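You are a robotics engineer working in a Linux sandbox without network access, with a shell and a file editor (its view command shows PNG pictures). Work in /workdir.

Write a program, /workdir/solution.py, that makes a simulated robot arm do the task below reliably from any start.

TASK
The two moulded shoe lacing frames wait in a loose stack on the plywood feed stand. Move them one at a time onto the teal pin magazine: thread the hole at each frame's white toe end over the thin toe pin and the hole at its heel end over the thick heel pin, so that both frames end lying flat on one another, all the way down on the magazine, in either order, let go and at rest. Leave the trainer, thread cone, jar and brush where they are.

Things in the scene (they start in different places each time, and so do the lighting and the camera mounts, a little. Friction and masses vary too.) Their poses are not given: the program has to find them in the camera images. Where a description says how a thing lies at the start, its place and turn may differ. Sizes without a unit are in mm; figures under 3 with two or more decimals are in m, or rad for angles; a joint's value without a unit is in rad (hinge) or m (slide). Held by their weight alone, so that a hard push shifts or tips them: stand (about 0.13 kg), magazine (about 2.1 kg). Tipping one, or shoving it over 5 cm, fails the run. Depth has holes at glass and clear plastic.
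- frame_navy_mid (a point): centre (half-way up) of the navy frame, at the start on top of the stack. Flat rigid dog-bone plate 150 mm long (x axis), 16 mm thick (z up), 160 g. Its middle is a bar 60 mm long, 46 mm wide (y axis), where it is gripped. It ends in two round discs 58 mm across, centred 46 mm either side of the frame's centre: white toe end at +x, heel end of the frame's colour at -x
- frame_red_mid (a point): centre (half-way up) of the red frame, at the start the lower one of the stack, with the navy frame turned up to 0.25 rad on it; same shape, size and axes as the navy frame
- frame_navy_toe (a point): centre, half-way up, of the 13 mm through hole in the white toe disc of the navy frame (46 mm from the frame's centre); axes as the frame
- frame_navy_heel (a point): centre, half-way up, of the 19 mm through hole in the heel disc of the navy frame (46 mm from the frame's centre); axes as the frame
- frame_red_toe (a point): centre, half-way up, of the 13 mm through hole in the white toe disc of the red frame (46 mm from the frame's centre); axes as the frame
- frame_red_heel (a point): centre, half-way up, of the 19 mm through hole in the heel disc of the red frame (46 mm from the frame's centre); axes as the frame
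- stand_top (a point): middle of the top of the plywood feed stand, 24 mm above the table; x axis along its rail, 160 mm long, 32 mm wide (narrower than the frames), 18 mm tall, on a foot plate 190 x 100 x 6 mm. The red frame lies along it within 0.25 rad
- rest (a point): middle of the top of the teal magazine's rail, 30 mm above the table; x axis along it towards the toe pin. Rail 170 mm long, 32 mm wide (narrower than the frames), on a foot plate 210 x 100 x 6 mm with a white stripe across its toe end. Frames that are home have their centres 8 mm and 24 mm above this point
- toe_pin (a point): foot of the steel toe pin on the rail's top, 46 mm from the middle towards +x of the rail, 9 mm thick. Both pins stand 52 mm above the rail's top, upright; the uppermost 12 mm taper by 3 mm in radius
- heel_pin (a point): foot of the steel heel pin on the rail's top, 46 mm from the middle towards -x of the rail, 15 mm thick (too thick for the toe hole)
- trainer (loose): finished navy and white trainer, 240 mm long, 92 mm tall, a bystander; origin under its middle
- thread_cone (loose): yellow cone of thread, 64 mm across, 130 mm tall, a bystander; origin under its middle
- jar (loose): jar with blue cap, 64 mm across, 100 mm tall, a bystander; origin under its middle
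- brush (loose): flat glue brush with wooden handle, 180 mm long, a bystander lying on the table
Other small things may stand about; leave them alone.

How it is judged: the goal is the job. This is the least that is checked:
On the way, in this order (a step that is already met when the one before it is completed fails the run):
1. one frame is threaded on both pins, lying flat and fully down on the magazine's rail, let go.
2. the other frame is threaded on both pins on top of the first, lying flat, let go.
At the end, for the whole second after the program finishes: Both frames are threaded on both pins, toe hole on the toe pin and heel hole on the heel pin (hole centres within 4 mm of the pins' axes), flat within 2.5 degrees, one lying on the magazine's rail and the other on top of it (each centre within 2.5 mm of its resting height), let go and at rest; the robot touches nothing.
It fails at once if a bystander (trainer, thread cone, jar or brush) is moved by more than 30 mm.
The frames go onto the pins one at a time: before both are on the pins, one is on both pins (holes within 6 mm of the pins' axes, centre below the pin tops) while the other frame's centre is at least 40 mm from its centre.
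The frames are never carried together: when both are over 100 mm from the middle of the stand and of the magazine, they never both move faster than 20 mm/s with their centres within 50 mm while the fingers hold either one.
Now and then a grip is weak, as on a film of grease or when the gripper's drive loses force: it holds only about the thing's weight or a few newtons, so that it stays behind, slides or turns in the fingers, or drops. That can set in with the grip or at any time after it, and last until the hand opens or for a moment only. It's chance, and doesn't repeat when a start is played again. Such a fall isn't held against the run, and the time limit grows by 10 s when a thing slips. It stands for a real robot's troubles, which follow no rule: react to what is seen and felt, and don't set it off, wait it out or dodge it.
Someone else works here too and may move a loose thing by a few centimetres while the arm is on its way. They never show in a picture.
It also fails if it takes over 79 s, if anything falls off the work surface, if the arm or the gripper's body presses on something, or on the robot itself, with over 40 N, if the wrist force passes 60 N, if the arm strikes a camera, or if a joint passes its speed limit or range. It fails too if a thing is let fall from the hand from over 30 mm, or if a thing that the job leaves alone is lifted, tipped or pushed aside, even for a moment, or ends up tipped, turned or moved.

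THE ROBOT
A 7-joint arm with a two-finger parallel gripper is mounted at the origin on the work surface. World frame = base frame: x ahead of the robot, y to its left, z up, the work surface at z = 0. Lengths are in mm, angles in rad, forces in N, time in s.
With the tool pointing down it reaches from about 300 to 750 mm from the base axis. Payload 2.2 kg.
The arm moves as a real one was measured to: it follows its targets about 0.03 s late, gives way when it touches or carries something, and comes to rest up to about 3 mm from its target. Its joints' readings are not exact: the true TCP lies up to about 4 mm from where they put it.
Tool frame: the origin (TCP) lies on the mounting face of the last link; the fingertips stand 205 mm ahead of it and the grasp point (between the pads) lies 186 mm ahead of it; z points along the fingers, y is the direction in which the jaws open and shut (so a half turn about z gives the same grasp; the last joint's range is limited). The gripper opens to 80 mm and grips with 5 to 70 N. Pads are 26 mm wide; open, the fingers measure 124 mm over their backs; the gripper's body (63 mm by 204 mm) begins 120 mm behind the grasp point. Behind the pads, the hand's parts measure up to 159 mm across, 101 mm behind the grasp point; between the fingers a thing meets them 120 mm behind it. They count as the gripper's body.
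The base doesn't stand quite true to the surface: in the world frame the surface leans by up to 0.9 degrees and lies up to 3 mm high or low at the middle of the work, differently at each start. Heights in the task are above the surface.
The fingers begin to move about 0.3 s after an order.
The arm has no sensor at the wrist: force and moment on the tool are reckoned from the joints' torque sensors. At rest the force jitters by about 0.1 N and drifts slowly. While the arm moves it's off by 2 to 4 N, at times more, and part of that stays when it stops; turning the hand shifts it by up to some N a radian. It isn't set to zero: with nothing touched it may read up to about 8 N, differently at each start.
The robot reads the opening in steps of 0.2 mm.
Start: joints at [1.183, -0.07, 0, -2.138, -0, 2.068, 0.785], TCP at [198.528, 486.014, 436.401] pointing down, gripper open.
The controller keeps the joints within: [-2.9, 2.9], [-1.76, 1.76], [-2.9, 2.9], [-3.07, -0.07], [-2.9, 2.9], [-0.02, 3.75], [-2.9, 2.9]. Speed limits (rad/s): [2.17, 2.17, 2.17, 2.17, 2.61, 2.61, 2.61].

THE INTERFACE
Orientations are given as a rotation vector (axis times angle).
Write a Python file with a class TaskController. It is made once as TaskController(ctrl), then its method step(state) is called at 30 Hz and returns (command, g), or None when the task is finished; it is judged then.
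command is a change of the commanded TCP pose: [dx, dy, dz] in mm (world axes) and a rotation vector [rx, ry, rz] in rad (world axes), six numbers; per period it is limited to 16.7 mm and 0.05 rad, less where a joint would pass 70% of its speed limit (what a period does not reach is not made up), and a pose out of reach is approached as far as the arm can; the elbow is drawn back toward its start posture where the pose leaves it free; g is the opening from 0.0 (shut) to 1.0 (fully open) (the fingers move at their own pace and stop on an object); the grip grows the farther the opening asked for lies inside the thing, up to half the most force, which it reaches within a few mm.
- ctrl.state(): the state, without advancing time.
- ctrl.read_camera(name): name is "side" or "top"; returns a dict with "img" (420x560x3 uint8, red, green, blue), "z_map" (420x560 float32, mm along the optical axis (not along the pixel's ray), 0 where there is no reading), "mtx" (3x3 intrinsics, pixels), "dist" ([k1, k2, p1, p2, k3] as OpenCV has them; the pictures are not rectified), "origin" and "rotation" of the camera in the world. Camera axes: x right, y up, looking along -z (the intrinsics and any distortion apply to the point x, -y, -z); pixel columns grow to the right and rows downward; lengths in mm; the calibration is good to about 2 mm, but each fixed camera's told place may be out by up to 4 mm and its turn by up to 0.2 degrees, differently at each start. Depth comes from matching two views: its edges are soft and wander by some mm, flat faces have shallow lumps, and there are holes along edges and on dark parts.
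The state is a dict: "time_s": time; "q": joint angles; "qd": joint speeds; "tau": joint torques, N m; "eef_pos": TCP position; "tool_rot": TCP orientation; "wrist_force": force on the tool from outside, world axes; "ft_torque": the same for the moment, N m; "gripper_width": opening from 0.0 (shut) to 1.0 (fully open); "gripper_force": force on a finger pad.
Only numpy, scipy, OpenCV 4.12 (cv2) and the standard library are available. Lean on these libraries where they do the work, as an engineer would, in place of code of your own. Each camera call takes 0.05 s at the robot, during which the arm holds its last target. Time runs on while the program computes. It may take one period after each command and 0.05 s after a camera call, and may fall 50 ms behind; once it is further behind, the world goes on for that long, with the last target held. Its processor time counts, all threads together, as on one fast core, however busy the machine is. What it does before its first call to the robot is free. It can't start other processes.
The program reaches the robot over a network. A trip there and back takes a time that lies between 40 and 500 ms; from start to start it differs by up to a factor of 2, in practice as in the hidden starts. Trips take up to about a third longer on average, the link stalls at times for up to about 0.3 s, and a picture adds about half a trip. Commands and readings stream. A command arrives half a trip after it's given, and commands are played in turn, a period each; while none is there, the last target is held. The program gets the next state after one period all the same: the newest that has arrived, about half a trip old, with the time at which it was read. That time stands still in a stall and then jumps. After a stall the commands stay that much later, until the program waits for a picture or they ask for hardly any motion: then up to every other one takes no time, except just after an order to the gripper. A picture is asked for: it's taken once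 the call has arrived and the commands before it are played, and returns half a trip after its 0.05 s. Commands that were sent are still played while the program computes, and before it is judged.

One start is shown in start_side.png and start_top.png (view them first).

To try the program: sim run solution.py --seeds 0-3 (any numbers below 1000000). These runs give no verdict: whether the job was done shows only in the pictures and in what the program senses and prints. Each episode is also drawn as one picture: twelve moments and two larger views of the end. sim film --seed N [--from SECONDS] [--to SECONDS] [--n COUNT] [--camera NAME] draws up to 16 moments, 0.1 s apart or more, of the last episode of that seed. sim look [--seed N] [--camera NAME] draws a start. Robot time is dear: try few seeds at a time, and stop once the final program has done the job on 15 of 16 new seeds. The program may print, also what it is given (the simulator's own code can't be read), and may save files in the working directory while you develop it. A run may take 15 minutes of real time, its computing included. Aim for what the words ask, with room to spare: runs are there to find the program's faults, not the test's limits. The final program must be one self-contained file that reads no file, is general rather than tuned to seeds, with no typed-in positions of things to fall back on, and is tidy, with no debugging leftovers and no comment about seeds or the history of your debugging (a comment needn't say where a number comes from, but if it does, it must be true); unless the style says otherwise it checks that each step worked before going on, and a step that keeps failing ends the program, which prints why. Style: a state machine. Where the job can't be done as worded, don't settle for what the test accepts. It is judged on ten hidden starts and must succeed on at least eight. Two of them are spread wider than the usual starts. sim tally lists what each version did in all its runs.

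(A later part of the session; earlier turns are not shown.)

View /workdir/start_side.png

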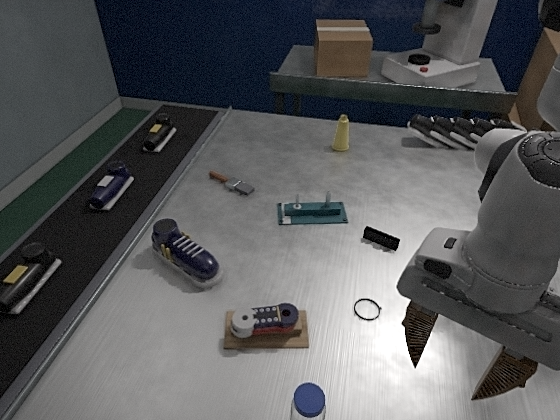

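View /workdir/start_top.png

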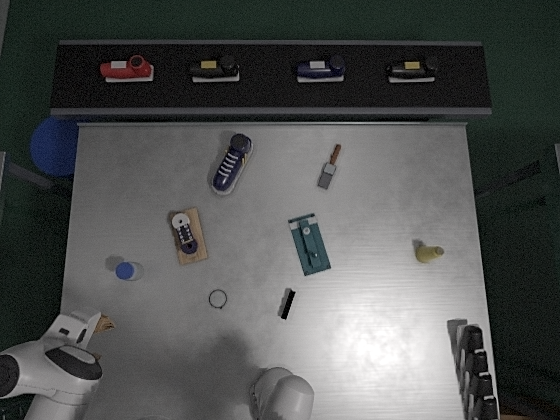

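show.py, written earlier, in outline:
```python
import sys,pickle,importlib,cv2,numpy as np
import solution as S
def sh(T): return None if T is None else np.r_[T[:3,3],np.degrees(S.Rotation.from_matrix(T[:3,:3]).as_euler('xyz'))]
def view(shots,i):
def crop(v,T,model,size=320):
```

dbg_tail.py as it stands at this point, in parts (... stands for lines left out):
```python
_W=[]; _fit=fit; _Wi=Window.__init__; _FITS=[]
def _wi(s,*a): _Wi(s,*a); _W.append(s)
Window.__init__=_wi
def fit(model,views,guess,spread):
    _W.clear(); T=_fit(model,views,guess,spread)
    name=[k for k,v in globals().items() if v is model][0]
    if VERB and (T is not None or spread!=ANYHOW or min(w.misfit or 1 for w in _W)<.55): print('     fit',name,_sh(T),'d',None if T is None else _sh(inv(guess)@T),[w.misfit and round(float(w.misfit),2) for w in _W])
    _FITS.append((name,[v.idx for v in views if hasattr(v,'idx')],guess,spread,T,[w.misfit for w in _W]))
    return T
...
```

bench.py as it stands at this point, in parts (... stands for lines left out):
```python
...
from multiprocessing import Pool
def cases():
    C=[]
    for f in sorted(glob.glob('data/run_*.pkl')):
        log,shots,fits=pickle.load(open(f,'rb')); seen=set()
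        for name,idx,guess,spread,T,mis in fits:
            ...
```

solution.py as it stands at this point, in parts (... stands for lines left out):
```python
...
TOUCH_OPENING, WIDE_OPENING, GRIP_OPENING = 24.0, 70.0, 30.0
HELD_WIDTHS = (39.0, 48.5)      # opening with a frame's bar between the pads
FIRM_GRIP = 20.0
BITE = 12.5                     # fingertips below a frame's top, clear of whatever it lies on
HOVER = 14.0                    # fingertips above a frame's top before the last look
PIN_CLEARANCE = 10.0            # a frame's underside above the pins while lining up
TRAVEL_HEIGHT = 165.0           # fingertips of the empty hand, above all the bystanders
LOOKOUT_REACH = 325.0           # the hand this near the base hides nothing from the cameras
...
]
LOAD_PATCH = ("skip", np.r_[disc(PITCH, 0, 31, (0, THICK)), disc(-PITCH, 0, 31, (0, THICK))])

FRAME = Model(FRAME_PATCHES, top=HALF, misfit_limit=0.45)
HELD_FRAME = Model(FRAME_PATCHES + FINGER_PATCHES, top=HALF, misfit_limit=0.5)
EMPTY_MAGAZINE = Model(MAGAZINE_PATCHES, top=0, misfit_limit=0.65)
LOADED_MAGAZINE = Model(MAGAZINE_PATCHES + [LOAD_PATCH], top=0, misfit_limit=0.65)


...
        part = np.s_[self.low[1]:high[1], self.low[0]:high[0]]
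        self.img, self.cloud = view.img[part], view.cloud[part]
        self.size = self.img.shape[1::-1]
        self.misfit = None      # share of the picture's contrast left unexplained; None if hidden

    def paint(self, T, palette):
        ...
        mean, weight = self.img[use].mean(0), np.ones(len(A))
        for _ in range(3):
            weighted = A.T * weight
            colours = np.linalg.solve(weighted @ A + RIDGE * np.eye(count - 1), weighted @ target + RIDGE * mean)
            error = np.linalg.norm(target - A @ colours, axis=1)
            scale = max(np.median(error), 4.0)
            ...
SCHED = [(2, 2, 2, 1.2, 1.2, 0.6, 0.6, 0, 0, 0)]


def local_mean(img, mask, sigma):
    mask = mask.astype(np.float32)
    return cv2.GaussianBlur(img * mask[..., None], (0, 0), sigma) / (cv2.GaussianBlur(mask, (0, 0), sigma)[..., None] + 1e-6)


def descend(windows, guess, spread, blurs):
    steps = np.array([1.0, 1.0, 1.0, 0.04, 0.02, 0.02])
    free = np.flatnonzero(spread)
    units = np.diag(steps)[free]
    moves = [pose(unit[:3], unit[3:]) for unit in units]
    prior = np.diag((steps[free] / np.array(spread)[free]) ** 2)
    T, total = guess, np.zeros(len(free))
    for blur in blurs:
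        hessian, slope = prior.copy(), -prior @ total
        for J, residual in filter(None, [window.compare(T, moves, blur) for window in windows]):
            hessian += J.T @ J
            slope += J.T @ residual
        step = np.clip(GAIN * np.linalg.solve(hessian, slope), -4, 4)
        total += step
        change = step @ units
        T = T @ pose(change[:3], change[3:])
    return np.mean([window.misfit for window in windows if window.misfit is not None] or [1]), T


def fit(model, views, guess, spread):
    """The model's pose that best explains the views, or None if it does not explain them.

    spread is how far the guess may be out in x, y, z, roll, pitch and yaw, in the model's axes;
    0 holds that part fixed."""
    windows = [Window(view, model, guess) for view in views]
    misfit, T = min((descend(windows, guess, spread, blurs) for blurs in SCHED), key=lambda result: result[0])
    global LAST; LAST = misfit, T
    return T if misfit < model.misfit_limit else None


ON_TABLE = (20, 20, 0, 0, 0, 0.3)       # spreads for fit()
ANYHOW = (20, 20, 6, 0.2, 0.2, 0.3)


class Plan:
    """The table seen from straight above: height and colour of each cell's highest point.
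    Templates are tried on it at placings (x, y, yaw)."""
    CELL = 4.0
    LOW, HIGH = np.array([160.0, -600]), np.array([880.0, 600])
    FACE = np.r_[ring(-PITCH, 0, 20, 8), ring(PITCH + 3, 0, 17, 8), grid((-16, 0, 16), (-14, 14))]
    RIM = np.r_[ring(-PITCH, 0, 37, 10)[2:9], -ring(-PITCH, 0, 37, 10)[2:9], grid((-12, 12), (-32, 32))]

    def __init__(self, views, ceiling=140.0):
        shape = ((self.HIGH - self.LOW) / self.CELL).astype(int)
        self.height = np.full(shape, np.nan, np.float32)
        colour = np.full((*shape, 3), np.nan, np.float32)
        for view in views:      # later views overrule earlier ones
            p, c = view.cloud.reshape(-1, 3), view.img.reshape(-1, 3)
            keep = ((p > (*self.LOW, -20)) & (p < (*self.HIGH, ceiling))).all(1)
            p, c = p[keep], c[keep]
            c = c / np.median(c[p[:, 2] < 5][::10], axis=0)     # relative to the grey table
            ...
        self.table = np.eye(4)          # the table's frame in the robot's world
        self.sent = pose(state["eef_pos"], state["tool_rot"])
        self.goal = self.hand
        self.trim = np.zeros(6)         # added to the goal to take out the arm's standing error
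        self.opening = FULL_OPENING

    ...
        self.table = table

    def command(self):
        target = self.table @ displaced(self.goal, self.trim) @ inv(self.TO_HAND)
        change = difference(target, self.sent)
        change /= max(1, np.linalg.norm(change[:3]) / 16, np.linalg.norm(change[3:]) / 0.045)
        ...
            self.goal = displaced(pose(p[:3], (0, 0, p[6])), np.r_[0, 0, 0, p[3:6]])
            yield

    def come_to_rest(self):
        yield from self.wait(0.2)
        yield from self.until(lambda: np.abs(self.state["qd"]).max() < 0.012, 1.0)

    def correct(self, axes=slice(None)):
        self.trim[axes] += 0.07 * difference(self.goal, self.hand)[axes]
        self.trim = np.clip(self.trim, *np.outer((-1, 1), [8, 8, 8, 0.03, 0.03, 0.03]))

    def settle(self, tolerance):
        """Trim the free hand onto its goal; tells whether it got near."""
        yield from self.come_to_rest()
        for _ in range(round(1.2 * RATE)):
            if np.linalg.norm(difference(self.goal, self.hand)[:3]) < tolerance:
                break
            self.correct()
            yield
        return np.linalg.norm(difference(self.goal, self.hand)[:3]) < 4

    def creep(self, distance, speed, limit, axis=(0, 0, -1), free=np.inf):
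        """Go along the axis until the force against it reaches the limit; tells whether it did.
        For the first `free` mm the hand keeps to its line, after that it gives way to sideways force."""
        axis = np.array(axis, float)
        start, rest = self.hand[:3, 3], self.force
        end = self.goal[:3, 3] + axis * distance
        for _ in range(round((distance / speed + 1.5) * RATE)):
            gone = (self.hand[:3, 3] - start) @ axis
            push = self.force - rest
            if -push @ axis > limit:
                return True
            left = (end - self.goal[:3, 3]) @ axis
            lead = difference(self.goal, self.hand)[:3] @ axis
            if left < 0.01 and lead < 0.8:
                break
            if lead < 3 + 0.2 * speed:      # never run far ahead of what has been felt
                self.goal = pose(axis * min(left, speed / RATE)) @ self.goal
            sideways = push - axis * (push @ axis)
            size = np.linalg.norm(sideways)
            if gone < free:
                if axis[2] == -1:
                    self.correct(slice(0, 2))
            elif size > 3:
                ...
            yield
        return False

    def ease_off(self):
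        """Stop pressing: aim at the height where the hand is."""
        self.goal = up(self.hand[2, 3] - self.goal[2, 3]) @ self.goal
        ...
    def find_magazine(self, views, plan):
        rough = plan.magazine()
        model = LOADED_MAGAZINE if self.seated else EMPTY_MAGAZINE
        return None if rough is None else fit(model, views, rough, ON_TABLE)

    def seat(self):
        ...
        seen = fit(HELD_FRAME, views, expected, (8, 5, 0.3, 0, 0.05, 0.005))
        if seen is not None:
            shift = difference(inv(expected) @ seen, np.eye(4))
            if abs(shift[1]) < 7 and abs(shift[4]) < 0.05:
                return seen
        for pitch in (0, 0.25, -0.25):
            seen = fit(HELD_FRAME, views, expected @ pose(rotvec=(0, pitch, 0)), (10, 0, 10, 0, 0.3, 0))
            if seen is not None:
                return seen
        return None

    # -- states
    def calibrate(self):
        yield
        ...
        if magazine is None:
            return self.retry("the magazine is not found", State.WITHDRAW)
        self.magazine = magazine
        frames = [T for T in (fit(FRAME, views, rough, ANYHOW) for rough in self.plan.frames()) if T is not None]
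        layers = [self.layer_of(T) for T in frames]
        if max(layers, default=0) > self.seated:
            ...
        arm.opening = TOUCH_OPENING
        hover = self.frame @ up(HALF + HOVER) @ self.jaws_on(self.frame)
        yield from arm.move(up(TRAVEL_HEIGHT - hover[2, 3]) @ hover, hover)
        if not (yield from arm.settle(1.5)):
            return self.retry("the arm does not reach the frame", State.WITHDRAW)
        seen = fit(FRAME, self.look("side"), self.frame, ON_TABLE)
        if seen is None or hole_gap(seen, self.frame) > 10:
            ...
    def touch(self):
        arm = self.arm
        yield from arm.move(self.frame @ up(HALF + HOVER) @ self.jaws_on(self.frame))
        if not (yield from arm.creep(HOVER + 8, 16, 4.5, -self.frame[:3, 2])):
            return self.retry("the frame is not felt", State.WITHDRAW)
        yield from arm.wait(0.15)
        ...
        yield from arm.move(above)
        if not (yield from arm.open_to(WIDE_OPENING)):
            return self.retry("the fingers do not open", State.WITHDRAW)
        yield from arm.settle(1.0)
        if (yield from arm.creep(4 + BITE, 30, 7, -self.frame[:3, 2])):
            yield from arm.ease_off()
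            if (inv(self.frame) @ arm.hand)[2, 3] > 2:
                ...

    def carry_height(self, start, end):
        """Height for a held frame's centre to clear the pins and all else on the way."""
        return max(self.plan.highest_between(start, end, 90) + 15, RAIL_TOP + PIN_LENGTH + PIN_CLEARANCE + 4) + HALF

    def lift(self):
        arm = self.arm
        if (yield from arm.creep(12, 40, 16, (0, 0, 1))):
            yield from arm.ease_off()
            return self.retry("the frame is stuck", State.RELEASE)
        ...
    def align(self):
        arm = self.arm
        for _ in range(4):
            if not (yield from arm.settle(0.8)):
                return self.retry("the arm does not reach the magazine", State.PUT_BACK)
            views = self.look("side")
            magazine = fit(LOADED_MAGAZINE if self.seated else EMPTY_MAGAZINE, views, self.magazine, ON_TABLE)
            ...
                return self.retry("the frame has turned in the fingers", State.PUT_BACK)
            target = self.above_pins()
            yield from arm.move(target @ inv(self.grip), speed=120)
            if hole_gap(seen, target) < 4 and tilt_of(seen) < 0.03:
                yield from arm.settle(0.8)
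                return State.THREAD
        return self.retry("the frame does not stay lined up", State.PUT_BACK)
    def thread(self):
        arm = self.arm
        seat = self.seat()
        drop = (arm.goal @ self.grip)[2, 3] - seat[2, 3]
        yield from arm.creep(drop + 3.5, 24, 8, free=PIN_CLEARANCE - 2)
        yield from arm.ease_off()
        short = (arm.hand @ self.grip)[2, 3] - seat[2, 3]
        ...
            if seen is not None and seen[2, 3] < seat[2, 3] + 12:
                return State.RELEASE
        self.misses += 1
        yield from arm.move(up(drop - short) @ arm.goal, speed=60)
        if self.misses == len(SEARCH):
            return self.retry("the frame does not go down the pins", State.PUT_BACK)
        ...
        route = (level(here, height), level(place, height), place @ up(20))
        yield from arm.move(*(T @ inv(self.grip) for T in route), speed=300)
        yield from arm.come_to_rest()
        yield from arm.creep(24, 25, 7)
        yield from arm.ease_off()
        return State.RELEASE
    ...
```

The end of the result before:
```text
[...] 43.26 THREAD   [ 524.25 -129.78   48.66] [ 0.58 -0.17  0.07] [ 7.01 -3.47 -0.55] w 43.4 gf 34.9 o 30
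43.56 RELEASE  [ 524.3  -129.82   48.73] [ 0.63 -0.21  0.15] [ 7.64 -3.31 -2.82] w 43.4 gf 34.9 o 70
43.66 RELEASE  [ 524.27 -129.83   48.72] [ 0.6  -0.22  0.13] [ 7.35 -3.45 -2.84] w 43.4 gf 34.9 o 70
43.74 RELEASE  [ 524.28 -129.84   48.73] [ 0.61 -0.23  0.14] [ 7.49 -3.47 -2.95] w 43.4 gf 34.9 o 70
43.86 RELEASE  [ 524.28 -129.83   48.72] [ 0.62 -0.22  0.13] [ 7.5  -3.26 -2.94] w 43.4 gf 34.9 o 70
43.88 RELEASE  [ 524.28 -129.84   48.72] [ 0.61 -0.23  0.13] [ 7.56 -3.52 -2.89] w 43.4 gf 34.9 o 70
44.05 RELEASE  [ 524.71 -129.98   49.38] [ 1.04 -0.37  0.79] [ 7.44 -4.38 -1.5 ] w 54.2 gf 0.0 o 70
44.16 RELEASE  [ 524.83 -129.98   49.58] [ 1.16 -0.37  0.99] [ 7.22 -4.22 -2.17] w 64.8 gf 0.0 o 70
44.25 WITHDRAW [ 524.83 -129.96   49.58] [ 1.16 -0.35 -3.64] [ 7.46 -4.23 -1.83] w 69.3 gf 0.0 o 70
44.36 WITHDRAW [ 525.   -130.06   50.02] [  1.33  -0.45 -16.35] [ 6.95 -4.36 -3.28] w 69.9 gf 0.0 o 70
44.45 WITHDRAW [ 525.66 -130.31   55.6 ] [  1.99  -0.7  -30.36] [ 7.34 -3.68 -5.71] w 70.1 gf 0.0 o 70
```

```bash
cd /workdir; python3 - <<'E'
s=open('solution.py').read()
def rep(a,b,cnt=1):
    global s
    assert s.count(a)>=1,a
    s=s.replace(a,b)
def between(a,b,new):
    global s
    i=s.index(a); j=s.index(b,i); s=s[:i]+new+s[j:]
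rep('RIDGE * np.eye','0.3 * np.eye'); rep('RIDGE * mean','0.3 * mean'); rep('RB * blur','4 * blur')
between('RIDGE, RB','class Plan:','''def local_mean(img, mask, sigma):
    """Blur that draws only on the pixels of the mask."""
    mask = mask.astype(np.float32)
    total, count = (cv2.GaussianBlur(layer, (0, 0), sigma) for layer in (img * mask[..., None], mask))
    return total / (count[..., None] + 1e-6)


def fit(model, views, guess, spread=(20, 20, 0, 0, 0, 0.3)):
    """The model's pose that best explains the views, or None if it does not explain them.

    spread is how far the guess may be out in x, y, z, roll, pitch and yaw, in the model's axes;
    0 holds that part fixed.  Gauss-Newton steps, from blurred to sharp."""
    steps = np.array([1.0, 1.0, 1.0, 0.04, 0.02, 0.02])
    free = np.flatnonzero(spread)
    units = np.diag(steps)[free]
    moves = [pose(unit[:3], unit[3:]) for unit in units]
    prior = np.diag((steps[free] / np.array(spread)[free]) ** 2)
    windows = [Window(view, model, guess) for view in views]
    T, total = guess, np.zeros(len(free))
    for blur in (2, 2, 2, 1.2, 1.2, 0.6, 0.6, 0, 0, 0):
        hessian, slope = prior.copy(), -prior @ total
        for J, residual in filter(None, [window.compare(T, moves, blur) for window in windows]):
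            hessian += J.T @ J
            slope += J.T @ residual
        step = np.clip(1.3 * np.linalg.solve(hessian, slope), -4, 4)
        total += step
        change = step @ units
        T = T @ pose(change[:3], change[3:])
    misfits = [window.misfit for window in windows if window.misfit is not None]
    return T if misfits and np.mean(misfits) < model.misfit_limit else None


def points_near(views, T):
    """The depth points within a frame's length of a pose, in its axes."""
    points = np.vstack([view.cloud.reshape(-1, 3) for view in views])
    return apply(inv(T), points[(np.abs(points[:, 0] - T[0, 3]) < 150) & (np.abs(points[:, 1] - T[1, 3]) < 150)])


def locate_frame(views, T):
    """Exact pose of a frame from a rough one, or None: height and tilt from depth, the rest from colour."""
    for _ in range(2):
        p = points_near(views, T)
        from_hole = np.hypot(np.abs(p[:, 0]) - PITCH, p[:, 1])
        on_bar = (np.abs(p[:, 0]) < 30) & (np.abs(p[:, 1]) < 16)
        p = p[(on_bar | ((from_hole > 13) & (from_hole < 22))) & (np.abs(p[:, 2] - HALF) < 14)]
        if len(p) < 100:
            return None
        T = fit(FRAME, views, T @ plane_pose(p, (14, 7, 5)) @ up(-HALF), (20, 20, 0.3, 0, 0, 0.3))
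        if T is None:
            break
    return T


''')
rep(', ON_TABLE)',')')
rep('fit(FRAME, views, rough, ANYHOW)','locate_frame(views, rough)')
rep('top=HALF, misfit_limit=0.45','top=HALF, misfit_limit=0.43'); rep('top=HALF, misfit_limit=0.5)','top=HALF, misfit_limit=0.45)'); rep('misfit_limit=0.65','misfit_limit=0.5')
rep("# share of the picture's contrast left unexplained; None if hidden","# 1 - correlation of the fine detail; None if hidden")
# arm
rep('''np.zeros(6)         # added''','''np.zeros(3)         # added''')
rep('displaced(self.goal, self.trim)','pose(self.trim) @ self.goal')
between('    def come_to_rest(self):','    def ease_off','''    def come_to_rest(self):
        """Wait until the hand stands still; tells whether it stands at its goal."""
        trail = []
        for _ in range(round(1.5 * RATE)):
            yield
            now, place = self.state["time_s"], self.hand[:3, 3]
            trail.append((now, place))
            earlier = [p for t, p in trail if t < now - 0.17]
            if earlier and np.linalg.norm(place - earlier[-1]) < 0.5 and self.at_goal():
                break
        return self.at_goal()

    def at_goal(self):
        return np.linalg.norm(difference(self.goal, self.hand)[:3]) < 6

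    def creep(self, end, speed, limit, axis=(0, 0, -1)):
        """Go along the axis as far as the pose `end`, or until the force against the hand reaches
        the limit; tells whether it did.  The hand keeps to its line, but gives way to sideways force."""
        axis, rest = np.array(axis, float), self.force
        for _ in range(round((abs(difference(end, self.hand)[:3] @ axis) / speed + 2.5) * RATE)):
            push = self.force - rest
            if -push @ axis > limit:
                return True
            to_go, to_command = (difference(end, T)[:3] @ axis for T in (self.hand, self.goal))
            if to_go < 0.7:
                break
            if to_go - to_command < 4 + 0.2 * speed:      # never run far ahead of what has been felt
                self.goal = pose(axis * (speed if to_command > 2 else 6) / RATE) @ self.goal
            sideways = push - axis * (push @ axis)
            size = np.linalg.norm(sideways)
            if size > 3:
                self.goal = pose(0.04 * sideways * min(size - 3, 6) / size) @ self.goal
            else:
                error = difference(self.goal, self.hand)[:3]
                self.trim = np.clip(self.trim + 0.06 * (error - axis * (error @ axis)), -4, 4)
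            yield
        return False

''')
between('        for pitch in (0, 0.25','    # -- states','''        p = points_near(views, expected)
        ends = [p[(np.abs(p[:, 0] - x) < 10) & (np.abs(np.abs(p[:, 1]) - 15) < 5) & (np.abs(p[:, 2] - 20) < 55), 2]
                for x in (-PITCH, PITCH)]
        tops = [np.percentile(end, 80) for end in ends if len(end) > 10] or [HALF]
        guess = expected @ pose((0, 0, np.mean(tops) - HALF), (0, np.arctan2(tops[0] - tops[-1], 2 * PITCH), 0))
        return fit(HELD_FRAME, views, guess, (10, 0, 10, 0, 0.3, 0))

''')
rep('abs(shift[1]) < 7','abs(shift[1]) < 4.5')
rep('(yield from arm.settle(1.5))','(yield from arm.come_to_rest())')
rep('arm.creep(HOVER + 8, 16, 4.5, -self.frame[:3, 2])','arm.creep(self.frame, 16, 4.5, -self.frame[:3, 2])')
rep('        yield from arm.settle(1.0)\n','')
rep('arm.creep(4 + BITE, 30, 7,','arm.creep(self.frame @ up(HALF - BITE), 30, 7,')
rep('arm.creep(12, 40, 16, (0, 0, 1))','arm.creep(up(8) @ arm.hand, 40, 16, (0, 0, 1))')
rep('(yield from arm.settle(0.8)):','(yield from arm.come_to_rest()):')
rep('''                yield from arm.settle(0.8)
''','')
rep('''            if hole_gap(seen, target) < 4''','''            if hole_gap(seen, target) < 7''')
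rep('''        drop = (arm.goal @ self.grip)[2, 3] - seat[2, 3]
        yield from arm.creep(drop + 3.5, 24, 8, free=PIN_CLEARANCE - 2)''','''        start = arm.goal
        yield from arm.creep(up(-3) @ seat @ inv(self.grip), 24, 8)''')
rep('arm.move(up(drop - short) @ arm.goal, speed=60)','arm.move(up(start[2, 3] - arm.goal[2, 3]) @ arm.goal, speed=80)')
rep('arm.creep(24, 25, 7)','arm.creep(up(-3) @ place @ inv(self.grip), 25, 7)')
rep('PIN_CLEARANCE = 10.0 ','PIN_CLEARANCE = 13.0 '); rep('PIN_CLEARANCE + 4) + HALF','PIN_CLEARANCE) + HALF')
rep('BITE = 12.5 ','BITE = 12.0 ')
rep("        self.trim = np.zeros(3)","        self.trim = np.zeros(3)")
open('solution.py','w').write(s)
s=open('dbg_tail.py').read()
rep('def fit(model,views,guess,spread):','def fit(model,views,guess,spread=(20,20,0,0,0,.3)):')
rep("spread!=ANYHOW or","len(views)==1 or")
open('dbg_tail.py','w').write(s)
E
cat > t6.py <<'E'
from show import *
import time,glob
for f in sorted(glob.glob('data/run_*.pkl')):
    log,shots,fits=pickle.load(open(f,'rb'))
    for i in range(len(shots)-1):
        if shots[i][0]=='SURVEY' and shots[i][1]=='side':
            V=[view(shots,i),view(shots,i+1)]; t=time.process_time()
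            R=[(r,S.locate_frame(V,r)) for r in S.Plan(V).frames()]
            print(f,'%.1f'%shots[i][4],'t %.2f'%(time.process_time()-t),len(R),*[sh(T) for r,T in R if T is not None])
E
OMP_NUM_THREADS=1 python3 t6.py; cat solution.py dbg_tail.py > dbg.py; sim run dbg.py --seeds 2-4 | grep -v drawn
```

```text
data/run_70076.pkl 0.6 t 0.67 4 [502.11 190.42  48.44   1.53  -0.31  -7.37]
data/run_70076.pkl 22.7 t 0.69 4 [506.69 187.04  32.87   0.15  -0.17 -17.99] [ 522.68 -130.47   37.97   -0.27    0.88   13.65]
data/run_70076.pkl 45.9 t 0.59 4 [ 522.92 -130.44   54.28   -0.76    0.65   14.17]
data/run_79306.pkl 0.5 t 0.59 4 [ 475.12 -305.38   48.33    0.69    0.68   10.85]
data/run_79306.pkl 25.2 t 0.75 4 [ 471.34 -305.36   32.39   -0.39   -0.52   21.68] [504.55 144.52  38.28   0.1   -0.21  -6.33]
data/run_79306.pkl 30.9 t 0.73 4 [ 471.38 -305.53   32.26   -1.14    0.05   21.43] [504.59 144.36  38.26  -0.46  -0.02  -6.47]
data/run_79306.pkl 56.0 t 0.62 4 [505.28 144.47  54.22  -0.02  -0.25  -5.21]
seed 2: ran (48.38 s, 3.26 s of it while the program computed)
  peaks (forces smoothed over 0.04 s; joint_speed as a share of its limit): {'wrist_N': 9.53, 'joint_speed': 0.69}; upsets: ['magazine was moved 19 mm at 12.5 s']
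  printed:
         fit EMPTY_MAGAZINE [ 622.23 -177.71   30.      0.      0.    -26.18] d [ 0.05  3.82  0.    0.    0.   -0.6 ] [0.15]
         fit EMPTY_MAGAZINE [ 620.14 -184.11   30.      0.      0.    -25.35] d [ 0.93 -2.86  0.    0.    0.    0.23] [0.2]
    0.0 SURVEY [199.67 487.6  227.7    0.09   0.82  67.77] F [-0.12  0.13 -1.83] w 80.1 gf 0.0
         fit EMPTY_MAGAZINE [ 621.11 -181.03   30.      0.      0.    -25.7 ] d [-0.12  0.34  0.    0.    0.    0.43] [0.16, 0.21]
         fit FRAME [580.66 158.72  48.39  -1.36  -0.63 -11.75] d [ 0.55 -6.97  0.75  0.    0.   -0.88] [0.17, 0.18]
         fit FRAME [580.6  159.2   48.68   2.31  -0.4  -11.71] d [-0.13 -0.02  0.74 -0.    0.    0.04] [0.16, 0.18]
    1.0 APPROACH [199.67 487.6  227.71   0.09   0.82  67.77] F [-0.2   0.07 -1.73] w 80.1 gf 0.0
         fit FRAME [580.32 157.51  48.     0.     0.   -13.13] d [ 0.08 -1.7   0.    0.    0.   -1.42] [0.26]
    5.4 TOUCH [580.94 159.6   69.47   0.07  -0.   -11.73] F [-0.98 -0.86 -0.24] w 24.0 gf 0.0
    7.1 GRASP [580.48 157.57  55.8    0.08   0.06 -13.15] F [-4.06 -2.69  6.74] w 24.0 gf 4.1
         fit HELD_FRAME [580.92 157.49  48.     0.04   0.06 -13.25] d [ 0.52  0.14  0.    0.    0.   -0.1 ] [0.15]
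    10.1 LIFT [580.42 157.61  43.28   0.04   0.06 -13.16] F [-2.9  -2.84 -0.68] w 43.4 gf 34.9
    11.5 CARRY [580.84 157.9   93.45   0.2   -0.15 -13.26] F [-2.34 -2.83 -3.52] w 43.4 gf 34.9
    13.4 ALIGN [ 619.48 -182.58   97.3    -0.16   -0.16  -25.86] F [-3.07 -2.01 -3.42] w 43.4 gf 34.9
         fit EMPTY_MAGAZINE [ 637.72 -189.39   30.      0.      0.    -26.23] d [18.59 -0.32  0.    0.    0.   -0.53] [0.23]
         fit EMPTY_MAGAZINE None d None [0.85]
    13.9 s, ALIGN: the magazine is not found
    13.9 ALIGN [ 620.25 -180.6    96.78    0.09   -0.05  -25.71] F [-2.67 -1.52 -4.17] w 43.4 gf 34.9
         fit EMPTY_MAGAZINE [ 637.72 -189.26   30.      0.      0.    -26.29] d [18.53 -0.21  0.    0.    0.   -0.58] [0.23]
         fit EMPTY_MAGAZINE None d None [0.79]
    14.4 s, ALIGN: the magazine is not found
    14.4 ALIGN [ 620.25 -180.69   96.66    0.08   -0.03  -25.72] F [-2.41 -1.27 -4.34] w 43.4 gf 34.9
         fit EMPTY_MAGAZINE [ 637.73 -189.39   30.      0.      0.    -26.21] d [18.6  -0.32  0.    0.    0.   -0.51] [0.23]
         fit EMPTY_MAGAZINE None d None [0.92]
    14.9 s, ALIGN: the magazine is not found
    14.9 ALIGN [ 620.29 -180.67   96.56    0.08   -0.02  -25.72] F [-2.43 -0.84 -4.58] w 43.4 gf 34.9
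         fit EMPTY_MAGAZINE [ 638.06 -189.15   30.      0.      0.    -26.21] d [18.79  0.04  0.    0.    0.   -0.51] [0.19]
         fit EMPTY_MAGAZINE [ 638.   -189.01   30.      0.      0.    -26.22] d [ 3.5   0.35  0.    0.    0.   -2.16] [0.19]
         fit HELD_FRAME [ 619.72 -179.2   101.19    0.08    0.01  -25.74] d [-1.71  1.09 -0.02 -0.    0.01 -0.02] [0.17]
         fit EMPTY_MAGAZINE [ 637.91 -189.54   30.      0.      0.    -26.07] d [ 0.16 -0.52  0.    0.    0.    0.15] [0.17]
         fit HELD_FRAME [ 638.19 -189.69  101.36    0.09    0.26  -26.24] d [ 0.04 -0.64  0.02 -0.    0.31 -0.01] [0.15]
    17.0 THREAD [ 639.07 -190.47   96.63    0.09   -0.06  -26.2 ] F [-2.51 -1.6  -3.92] w 43.4 gf 34.9
         fit HELD_FRAME [ 638.53 -189.1    38.24   -0.18   -0.65  -26.28] d [ 0.22  0.54  0.01 -0.   -0.6  -0.01] [0.11]
    20.5 RELEASE [ 638.95 -190.43   33.52   -0.18   -0.37  -26.23] F [-3.93 -4.21 -1.88] w 43.4 gf 35.0
    21.2 WITHDRAW [ 640.   -186.83   33.45    0.03   -0.34  -26.19] F [-3.04 -0.11 -3.  ] w 67.4 gf 0.0
    23.4 SURVEY [329.49 -28.62 165.4   -0.18  -0.09  -5.34] F [-3.41 -0.67 -1.49] w 70.1 gf 0.0
    23.8 s, SURVEY: the magazine is not found
    23.8 WITHDRAW [324.27 -25.95 165.12  -0.16  -0.12  -5.03] F [-2.92 -3.11 -1.23] w 70.1 gf 0.0
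    24.4 SURVEY [325.22 -12.48 164.92  -0.11  -0.09  -2.4 ] F [-2.93 -3.2  -1.68] w 70.1 gf 0.0
    24.8 s, SURVEY: the magazine is not found
    24.8 WITHDRAW [325.6   -5.94 164.92  -0.1   -0.1   -1.5 ] F [-2.02 -3.1  -1.4 ] w 70.1 gf 0.0
    25.3 SURVEY [325.6   -5.91 164.91  -0.1   -0.1   -1.49] F [-2.11 -3.63 -1.53] w 70.1 gf 0.0
         fit EMPTY_MAGAZINE [ 637.64 -189.74   30.      0.      0.    -25.58] d [ 1.64  1.56  0.    0.    0.   -1.91] [0.31, 0.29]
         fit FRAME [579.37 160.9   32.62   2.03   0.07 -25.35] d [-0.48 -1.58  0.57 -0.    0.    0.14] [0.34, 0.15]
         fit FRAME [579.32 160.99  32.75   2.54   0.18 -25.39] d [-0.06 -0.    0.57 -0.    0.   -0.04] [0.34, 0.15]
         fit FRAME [ 638.8  -187.23   37.95    0.09   -0.29  -25.38] d [ 0.25  1.18  0.36  0.    0.   -0.72] [0.28, 0.12]
         fit FRAME [ 638.77 -187.23   38.02   -0.22   -0.29  -25.36] d [-0.02  0.02  0.35 -0.    0.    0.02] [0.28, 0.12]
    25.8 APPROACH [325.7   -0.01 164.86  -0.1   -0.09  -0.42] F [-2.73 -3.19 -0.31] w 70.1 gf 0.0
         fit FRAME [578.99 158.25  32.     0.     0.   -26.94] d [ 0.88 -2.62  0.    0.    0.   -1.55] [0.36]
    29.1 TOUCH [580.62 163.31  53.4   -0.05  -0.08 -25.49] F [-1.64 -2.66 -1.19] w 24.0 gf 0.0
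    30.5 GRASP [579.04 158.4   39.8   -0.1   -0.05 -27.04] F [-4.97 -1.88  4.56] w 24.0 gf 2.7
         fit HELD_FRAME [579.23 158.42  32.    -0.08  -0.06 -27.09] d [ 0.29  0.46  0.   -0.    0.   -0.04] [0.27]
    34.2 LIFT [578.98 158.54  26.09  -0.08  -0.06 -27.05] F [-4.52 -2.27 -0.84] w 43.4 gf 34.9
    35.7 CARRY [579.7  158.73  84.68   0.09  -0.27 -27.17] F [-1.65 -1.14 -3.56] w 43.4 gf 34.9
    37.6 ALIGN [ 635.69 -189.31   95.83   -0.2    -0.17  -25.75] F [-2.84 -2.88 -2.53] w 43.4 gf 34.9
         fit LOADED_MAGAZINE [ 637.8  -188.94   30.      0.      0.    -26.38] d [-0.2   0.79  0.    0.    0.   -0.8 ] [0.19]
         fit HELD_FRAME [ 635.87 -188.42  101.3     0.09    0.26  -25.6 ] d [-1.4  -0.03 -0.04  0.    0.3  -0.01] [0.2]
    38.7 THREAD [ 637.05 -188.85   95.52    0.07   -0.06  -25.58] F [-2.9  -2.22 -3.04] w 43.4 gf 34.9
         fit HELD_FRAME [ 637.98 -190.36   54.     -0.09    1.24  -25.55] d [ 0.13 -0.03  0.03  0.    1.26  0.1 ] [0.19]
    42.0 RELEASE [ 638.91 -190.76   48.1    -0.09   -0.33  -25.64] F [-4.55 -2.61 -1.47] w 43.4 gf 34.9
    42.6 WITHDRAW [ 639.6  -188.21   47.98    0.05   -0.3   -25.59] F [-2.83 -1.43 -1.34] w 67.4 gf 0.0
    44.8 SURVEY [345.66 -37.96 165.84  -0.22  -0.05  -6.34] F [-4.02 -0.53 -1.35] w 70.1 gf 0.0
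    45.4 s, SURVEY: the magazine is not found
    45.4 WITHDRAW [323.96 -27.11 165.08  -0.15  -0.13  -5.02] F [-1.93 -1.39 -1.63] w 70.1 gf 0.0
    46.0 SURVEY [325.02 -13.58 164.91  -0.14  -0.11  -2.31] F [-1.77 -2.39 -2.2 ] w 70.1 gf 0.0
         fit LOADED_MAGAZINE [ 637.56 -190.08   30.      0.      0.    -25.47] d [ 1.3  -0.23  0.    0.    0.    0.11] [0.19, 0.19]
         fit FRAME [ 638.08 -188.2    54.36   -5.02    0.07  -24.4 ] d [-7.95 -4.48  0.26  0.    0.    1.51] [0.21, 0.12]
         fit FRAME [ 638.26 -187.96   54.33   -1.08   -0.62  -24.12] d [-0.03 -0.22  0.51  0.    0.    0.25] [0.17, 0.11]
    46.4 DONE [325.38  -7.07 164.87  -0.09  -0.11  -1.6 ] F [-1.29 -2.66 -2.64] w 70.1 gf 0.0
    Both frames are home.
    KEY 62936
seed 3: ran (61.18 s, 3.68 s of it while the program computed)
  peaks (forces smoothed over 0.04 s; joint_speed as a share of its limit): {'wrist_N': 6.38, 'joint_speed': 0.46}; upsets: ['magazine was moved 25 mm at 3.0 s']
  printed:
         fit EMPTY_MAGAZINE [514.35 100.38  30.     0.     0.   -19.78] d [-1.82  6.41  0.    0.    0.    0.86] [0.24]
         fit EMPTY_MAGAZINE [514.48  95.01  30.     0.     0.   -19.42] d [0.2  1.43 0.   0.   0.   1.23] [0.19]
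    0.0 SURVEY [201.99 485.32 234.58   0.8    0.51  67.76] F [0.86 0.96 1.47] w 80.1 gf 0.0
         fit EMPTY_MAGAZINE [514.37  97.67  30.     0.     0.   -19.61] d [ 0.48 -1.15  0.    0.    0.    0.06] [0.25, 0.19]
         fit FRAME [ 510.71 -268.29   47.71    1.09   -0.46   -2.  ] d [ 2.7   1.46  0.7   0.    0.   -4.3 ] [0.21, 0.16]
         fit FRAME [ 510.71 -268.15   47.8     0.77   -0.02   -2.5 ] d [ 0.05  0.18  0.7  -0.    0.   -0.51] [0.22, 0.16]
    0.8 APPROACH [201.98 485.33 234.6    0.8    0.5   67.77] F [0.92 0.7  1.65] w 80.1 gf 0.0
         fit FRAME [ 510.17 -270.04   48.      0.      0.     -2.79] d [-0.46 -1.91  0.    0.    0.   -0.29] [0.18]
    6.0 TOUCH [ 511.08 -267.66   69.29    0.04   -0.06   -2.5 ] F [ 2.5  -1.5  -0.37] w 24.0 gf 0.0
    7.8 GRASP [ 510.44 -269.95   55.8     0.13   -0.06   -2.78] F [ 0.15 -1.34  6.12] w 24.0 gf 2.6
         fit HELD_FRAME [ 510.49 -273.2    47.99    0.12   -0.04   -2.67] d [ 0.33 -3.28 -0.   -0.    0.    0.11] [0.24]
    10.9 LIFT [ 510.17 -273.18   43.04    0.12   -0.04   -2.79] F [-0.5  -1.08  3.35] w 43.4 gf 35.0
    12.2 CARRY [ 510.75 -273.32   93.54    0.02   -0.29   -2.68] F [ 1.65 -1.69 -1.46] w 43.4 gf 35.0
    14.2 ALIGN [513.01  98.37  97.79   0.21  -0.05 -19.55] F [ 0.1  -0.65 -1.32] w 43.4 gf 35.0
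         fit EMPTY_MAGAZINE None d None [0.84]
         fit EMPTY_MAGAZINE [501.36 119.52  30.     0.     0.   -19.8 ] d [-0.68  4.03  0.    0.    0.    1.2 ] [0.28]
         fit HELD_FRAME [516.02  97.24 102.47   0.02   0.11 -19.83] d [ 2.21  1.15 -0.06 -0.    0.21 -0.13] [0.34]
         fit EMPTY_MAGAZINE [501.58 119.43  30.     0.     0.   -19.88] d [ 0.23 -0.01  0.    0.    0.   -0.07] [0.29]
         fit HELD_FRAME [500.69 118.86 102.5   -0.17   0.36 -19.99] d [ 0.07  0.42 -0.07 -0.    0.39 -0.1 ] [0.33]
    16.8 THREAD [498.28 118.37  97.75  -0.1   -0.35 -19.74] F [ 1.02 -3.71 -0.18] w 43.4 gf 35.0
         fit HELD_FRAME [502.32 118.88  39.04   0.05  -0.51 -19.92] d [ 0.58 -0.52 -0.02  0.   -0.55 -0.12] [0.22]
    20.0 RELEASE [499.01 118.96  34.21   0.06  -0.56 -19.57] F [ 0.67 -3.04  1.93] w 43.4 gf 35.0
    20.7 WITHDRAW [499.13 118.57  34.21  -0.01  -0.6  -19.56] F [ 0.74 -2.73  0.73] w 68.5 gf 0.0
    22.3 SURVEY [326.15  24.29 165.53   0.1   -0.15   3.66] F [ 1.59 -1.09  1.09] w 70.1 gf 0.0
         fit EMPTY_MAGAZINE [501.31 118.64  30.     0.     0.   -19.66] d [-2.02 -0.32  0.    0.    0.   -0.3 ] [0.36, 0.3]
         fit FRAME [ 510.01 -270.     31.61    0.57   -0.08    2.94] d [-0.7  -0.41  0.85 -0.    0.   -0.12] [0.26, 0.11]
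         fit FRAME [ 509.98 -269.83   31.78    1.63   -0.18    3.11] d [-0.04  0.04  0.89 -0.    0.    0.18] [0.23, 0.11]
         fit FRAME [502.4  119.16  38.29  -1.43   0.17 -19.85] d [ 2.98 -2.1   0.63 -0.    0.   -0.75] [0.18, 0.19]
         fit FRAME [502.37 119.23  38.29  -0.78   0.32 -19.82] d [-0.03 -0.03  0.69  0.    0.    0.03] [0.18, 0.2]
    22.6 APPROACH [324.43  22.8  165.11   0.08  -0.04   3.88] F [ 1.27 -1.32  1.18] w 70.1 gf 0.0
         fit FRAME [ 509.7  -272.78   32.      0.      0.      3.23] d [-0.43 -2.93  0.    0.    0.    0.12] [0.2]
    26.0 TOUCH [ 511.   -269.73   53.39    0.04   -0.08    3.11] F [ 1.34 -1.74 -0.21] w 24.0 gf 0.0
    27.4 GRASP [ 509.84 -272.81   39.8     0.12   -0.05    3.23] F [-0.29 -1.6   5.92] w 24.0 gf 3.0
         fit HELD_FRAME [ 509.67 -274.3    32.      0.1    -0.05    3.28] d [-0.1  -1.7   0.    0.    0.    0.04] [0.23]
    30.2 LIFT [ 509.77 -274.28   27.33    0.1    -0.05    3.24] F [ 1.36 -0.8   2.21] w 43.4 gf 35.0
    31.6 CARRY [ 510.18 -274.27   93.09    0.02   -0.26    3.28] F [ 1.4  -2.45 -0.3 ] w 43.4 gf 35.0
    33.7 ALIGN [500.18 119.7   97.79   0.19  -0.01 -19.63] F [ 0.32 -0.83 -3.04] w 43.4 gf 35.0
         fit LOADED_MAGAZINE [500.98 118.86  30.     0.     0.   -19.95] d [-0.39  0.1   0.    0.    0.   -0.3 ] [0.31]
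         fit HELD_FRAME None d None [0.48]
         fit HELD_FRAME None d None [0.49]
    34.2 s, ALIGN: the frame is not seen in the hand
    34.2 PUT_BACK [500.51 117.83  97.47   0.03  -0.07 -19.75] F [ 1.07 -1.16 -2.52] w 43.4 gf 35.0
    39.0 RELEASE [ 510.44 -270.05   27.28    0.1    -0.06    3.12] F [-0.32 -0.91  4.61] w 43.4 gf 35.0
    39.9 WITHDRAW [ 511.02 -270.37   27.63    0.06   -0.1     3.11] F [ 1.19 -1.8   1.22] w 68.5 gf 0.0
    41.8 SURVEY [336.03 -63.95 165.43  -0.14  -0.03  -7.5 ] F [ 1.4  -1.51  1.05] w 70.1 gf 0.0
         fit LOADED_MAGAZINE [501.36 118.56  30.     0.     0.   -19.7 ] d [-1.81 -0.4   0.    0.    0.    0.26] [0.28, 0.2]
         fit FRAME [ 510.92 -267.7    31.91   -0.83   -0.44    3.55] d [ 0.88 -0.92  0.59  0.    0.    5.08] [0.22, 0.13]
         fit FRAME [ 510.84 -267.52   32.13   -0.18    0.12    3.27] d [ 0.    0.1   0.63  0.    0.   -0.28] [0.2, 0.13]
         fit FRAME [502.4  119.04  38.03  -0.79   0.34 -19.73] d [ 2.52 -2.53  0.74  0.    0.   -2.54] [0.18, 0.2]
         fit FRAME [502.4  119.07  38.05  -0.28   0.37 -19.69] d [-0.   -0.04  0.74  0.    0.    0.04] [0.17, 0.2]
    42.3 APPROACH [322.2  -48.25 165.14  -0.1   -0.11  -8.35] F [ 0.79 -3.59 -0.01] w 70.1 gf 0.0
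         fit FRAME [ 510.77 -270.6    32.      0.      0.      2.75] d [-0.24 -3.08  0.    0.    0.   -0.52] [0.17]
    45.5 TOUCH [ 512.46 -268.73   54.09   -0.08   -0.09    3.18] F [ 0.78 -1.97 -0.91] w 24.0 gf 0.0
    47.0 GRASP [ 511.24 -270.73   39.8     0.1    -0.04    2.75] F [ 0.67 -2.13  5.49] w 24.0 gf 2.4
         fit HELD_FRAME [ 511.03 -271.5    32.      0.09   -0.05    2.77] d [ 0.22 -0.89  0.    0.    0.    0.02] [0.24]
    49.7 LIFT [ 510.82 -271.5    27.48    0.09   -0.05    2.75] F [ 1.58 -0.77  1.09] w 43.4 gf 35.0
    51.1 CARRY [ 511.03 -271.34   96.75    0.04   -0.23    2.78] F [ 2.25 -1.69  0.36] w 43.4 gf 35.0
    53.2 ALIGN [499.87 119.96  97.93   0.18  -0.01 -19.69] F [ 0.63 -2.5  -2.69] w 43.4 gf 35.0
         fit LOADED_MAGAZINE [501.09 118.83  30.     0.     0.   -19.89] d [-0.34  0.16  0.    0.    0.   -0.19] [0.3]
         fit HELD_FRAME [502.4  121.31 102.11   0.03   0.18 -19.87] d [ 0.71  3.89 -0.04 -0.    0.24 -0.08] [0.42]
    54.0 THREAD [499.99 116.36  97.25  -0.04  -0.04 -19.78] F [ 0.02 -2.37 -1.55] w 43.4 gf 35.0
         fit HELD_FRAME [502.68 118.92  54.9    0.01   1.35 -19.69] d [ 0.58  0.54 -0.01 -0.    1.3  -0.01] [0.33]
    56.5 RELEASE [499.8  115.25  50.43   0.02  -0.19 -19.6 ] F [ 0.13 -3.19  1.42] w 43.4 gf 35.0
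    57.2 WITHDRAW [500.08 114.55  50.43  -0.09  -0.27 -19.61] F [ 1.23 -3.17  0.63] w 68.2 gf 0.0
    58.8 SURVEY [334.29  28.2  164.77  -0.04   0.13   3.04] F [ 2.39  0.78 -0.66] w 70.1 gf 0.0
         fit LOADED_MAGAZINE [501.27 118.48  30.     0.     0.   -19.66] d [-0.18  0.88  0.    0.    0.   -0.38] [0.29, 0.19]
         fit FRAME [502.4  118.73  54.29   0.25   0.37 -19.38] d [-0.49  2.47  0.73  0.    0.   -4.42] [0.23, 0.14]
         fit FRAME [502.39 118.73  54.28   0.12   0.34 -19.36] d [-0.01  0.01  0.73 -0.    0.    0.03] [0.23, 0.14]
    59.2 DONE [324.77  21.84 164.74   0.09  -0.05   3.79] F [ 2.23 -1.18 -0.19] w 70.1 gf 0.0
    Both frames are home.
    KEY 37815
seed 4: ran (43.58 s, 2.11 s of it while the program computed)
  peaks (forces smoothed over 0.04 s; joint_speed as a share of its limit): {'wrist_N': 10.14, 'joint_speed': 0.51}
  printed:
         fit EMPTY_MAGAZINE [ 524.5  -275.52   30.      0.      0.    -18.74] d [2.48 3.56 0.   0.   0.   0.44] [0.18]
         fit EMPTY_MAGAZINE [ 519.27 -276.88   30.      0.      0.    -18.94] d [-2.02  0.56  0.    0.    0.    0.24] [0.14]
    0.0 SURVEY [196.07 484.58 227.89  -0.46  -0.22  67.77] F [-3.13 -0.99 -0.53] w 80.1 gf 0.0
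         fit EMPTY_MAGAZINE [ 521.84 -276.24   30.      0.      0.    -18.91] d [ 0.46 -0.04  0.    0.    0.    1.52] [0.17, 0.15]
         fit FRAME [571.61 131.67  47.41   0.31   0.31 -13.59] d [ 2.25  1.28 -0.1   0.    0.    0.91] [0.15, 0.26]
         fit FRAME [571.61 131.67  47.4    0.4    0.34 -13.56] d [ 0.   -0.02 -0.11 -0.    0.    0.03] [0.15, 0.26]
    0.9 APPROACH [196.09 484.56 227.88  -0.46  -0.22  67.77] F [-3.15 -0.77 -0.57] w 80.1 gf 0.0
         fit FRAME [571.27 132.08  48.     0.     0.   -13.92] d [-0.42  0.32  0.    0.    0.   -0.36] [0.15]
    5.5 TOUCH [571.64 132.02  69.51   0.05   0.05 -13.59] F [-0.47  6.21 -0.11] w 24.0 gf 0.0
    6.8 GRASP [571.33 132.16  55.8    0.08   0.06 -13.94] F [-2.16  4.25  6.17] w 24.0 gf 2.6
         fit HELD_FRAME [571.28 130.04  48.     0.07   0.04 -13.98] d [ 0.41 -2.22  0.    0.    0.   -0.04] [0.17]
    9.3 LIFT [570.88 130.15  44.22   0.07   0.04 -13.93] F [-0.92  6.93  1.59] w 43.4 gf 35.0
    10.7 CARRY [571.21 130.41  95.56   0.21  -0.16 -13.99] F [-1.09  5.55 -1.58] w 43.4 gf 35.0
    12.9 ALIGN [ 519.92 -276.93   98.52   -0.2    -0.12  -19.04] F [-1.13  5.71 -2.61] w 43.4 gf 35.0
         fit EMPTY_MAGAZINE [ 522.06 -275.09   30.      0.      0.    -19.04] d [-0.17  1.15  0.    0.    0.   -0.13] [0.33]
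         fit HELD_FRAME [ 519.25 -276.82  101.92    0.09    1.21  -18.93] d [-1.87 -1.71 -0.02 -0.    1.31 -0.02] [0.15]
    13.8 THREAD [ 523.33 -275.79   98.41    0.09   -0.57  -18.91] F [-0.62  6.01 -1.98] w 43.4 gf 35.0
         fit HELD_FRAME [ 522.12 -276.76   38.2     0.08    0.18  -19.01] d [ 0.08 -0.34 -0.04 -0.    0.15 -0.1 ] [0.14]
    17.5 RELEASE [ 524.17 -275.28   34.51    0.09   -1.29  -18.9 ] F [-0.94  6.1   1.56] w 43.4 gf 35.0
    18.2 WITHDRAW [ 524.26 -275.32   34.52    0.09   -1.3   -18.9 ] F [-0.72  5.9   0.06] w 68.5 gf 0.0
    20.2 SURVEY [324.6  -50.76 165.34  -0.15  -0.12  -8.34] F [-2.28  5.44  0.54] w 70.1 gf 0.0
         fit EMPTY_MAGAZINE [ 522.18 -276.03   30.      0.      0.    -18.79] d [-1.55  1.42  0.    0.    0.   -1.42] [0.39, 0.15]
         fit FRAME [ 522.23 -276.25   38.15   -0.22   -0.26  -18.39] d [ 0.8   1.64  0.    0.    0.   -1.59] [0.13, 0.13]
         fit FRAME [ 522.21 -276.36   38.23   -1.03   -0.25  -18.43] d [ 0.02 -0.    0.02  0.    0.   -0.03] [0.15, 0.13]
         fit FRAME [567.05 129.52  31.69   0.07  -0.21 -26.11] d [ 1.67  0.54 -0.1   0.    0.    1.58] [0.19, 0.23]
         fit FRAME [567.01 129.54  31.68  -0.06  -0.08 -26.11] d [-0.02  0.02 -0.1  -0.    0.   -0.01] [0.19, 0.23]
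    20.6 APPROACH [321.46 -47.63 165.09  -0.08  -0.11  -8.34] F [-0.27  4.84 -0.09] w 70.1 gf 0.0
         fit FRAME [566.36 129.57  32.     0.     0.   -26.9 ] d [-0.61 -0.25  0.    0.    0.   -0.79] [0.21]
    24.0 TOUCH [567.72 128.67  53.36  -0.04  -0.09 -26.21] F [-1.49  5.61  0.24] w 24.0 gf 0.0
    25.5 GRASP [566.39 129.44  39.8   -0.13  -0.07 -27.  ] F [-3.01  5.49  8.39] w 24.0 gf 4.5
         fit HELD_FRAME [565.96 128.52  32.    -0.08  -0.06 -27.1 ] d [ 0.11 -1.26 -0.   -0.    0.   -0.11] [0.18]
    28.6 LIFT [565.86 128.56  27.    -0.08  -0.06 -26.99] F [-0.43  6.14  2.36] w 43.4 gf 35.0
    30.0 CARRY [565.96 128.6   93.67   0.05  -0.24 -27.19] F [-0.89  6.52 -1.45] w 43.4 gf 35.0
    32.2 ALIGN [ 520.54 -276.98   97.2    -0.18   -0.1   -18.93] F [-2.57  4.89 -3.05] w 43.4 gf 35.0
         fit LOADED_MAGAZINE None d None [0.53]
         fit LOADED_MAGAZINE None d None [0.81]
    32.8 s, ALIGN: the magazine is not found
    32.8 ALIGN [ 521.49 -275.05   96.75    0.1    -0.09  -18.79] F [-1.89  6.26 -3.48] w 43.4 gf 35.0
         fit LOADED_MAGAZINE None d None [0.52]
         fit LOADED_MAGAZINE None d None [0.54]
    33.3 s, ALIGN: the magazine is not found
    33.3 ALIGN [ 521.51 -275.16   96.66    0.1    -0.08  -18.8 ] F [-2.32  6.2  -3.33] w 43.4 gf 35.0
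         fit LOADED_MAGAZINE None d None [0.53]
         fit LOADED_MAGAZINE None d None [0.94]
    33.8 s, ALIGN: the magazine is not found
    33.8 ALIGN [ 521.57 -275.15   96.58    0.1    -0.07  -18.8 ] F [-2.01  5.9  -3.48] w 43.4 gf 35.0
         fit LOADED_MAGAZINE None d None [0.52]
         fit LOADED_MAGAZINE None d None [0.82]
    34.3 s, ALIGN: the magazine is not found
    34.3 PUT_BACK [ 521.65 -275.03   96.53    0.1    -0.07  -18.79] F [-1.67  6.04 -3.46] w 43.4 gf 35.0
    39.3 RELEASE [566.92 129.58  26.89  -0.11  -0.05 -26.21] F [-3.1   6.31  5.17] w 43.4 gf 35.0
    40.2 WITHDRAW [567.36 129.7   27.17  -0.07  -0.07 -26.21] F [-1.01  6.99 -1.56] w 67.8 gf 0.0
    42.0 FAILED [360.94  38.9  165.31   0.03   0.05  -0.41] F [-3.61  5.38 -0.16] w 70.1 gf 0.0
    Giving up: ALIGN failed 4 times, last because the magazine is not found.
    KEY 92289
3 run
```

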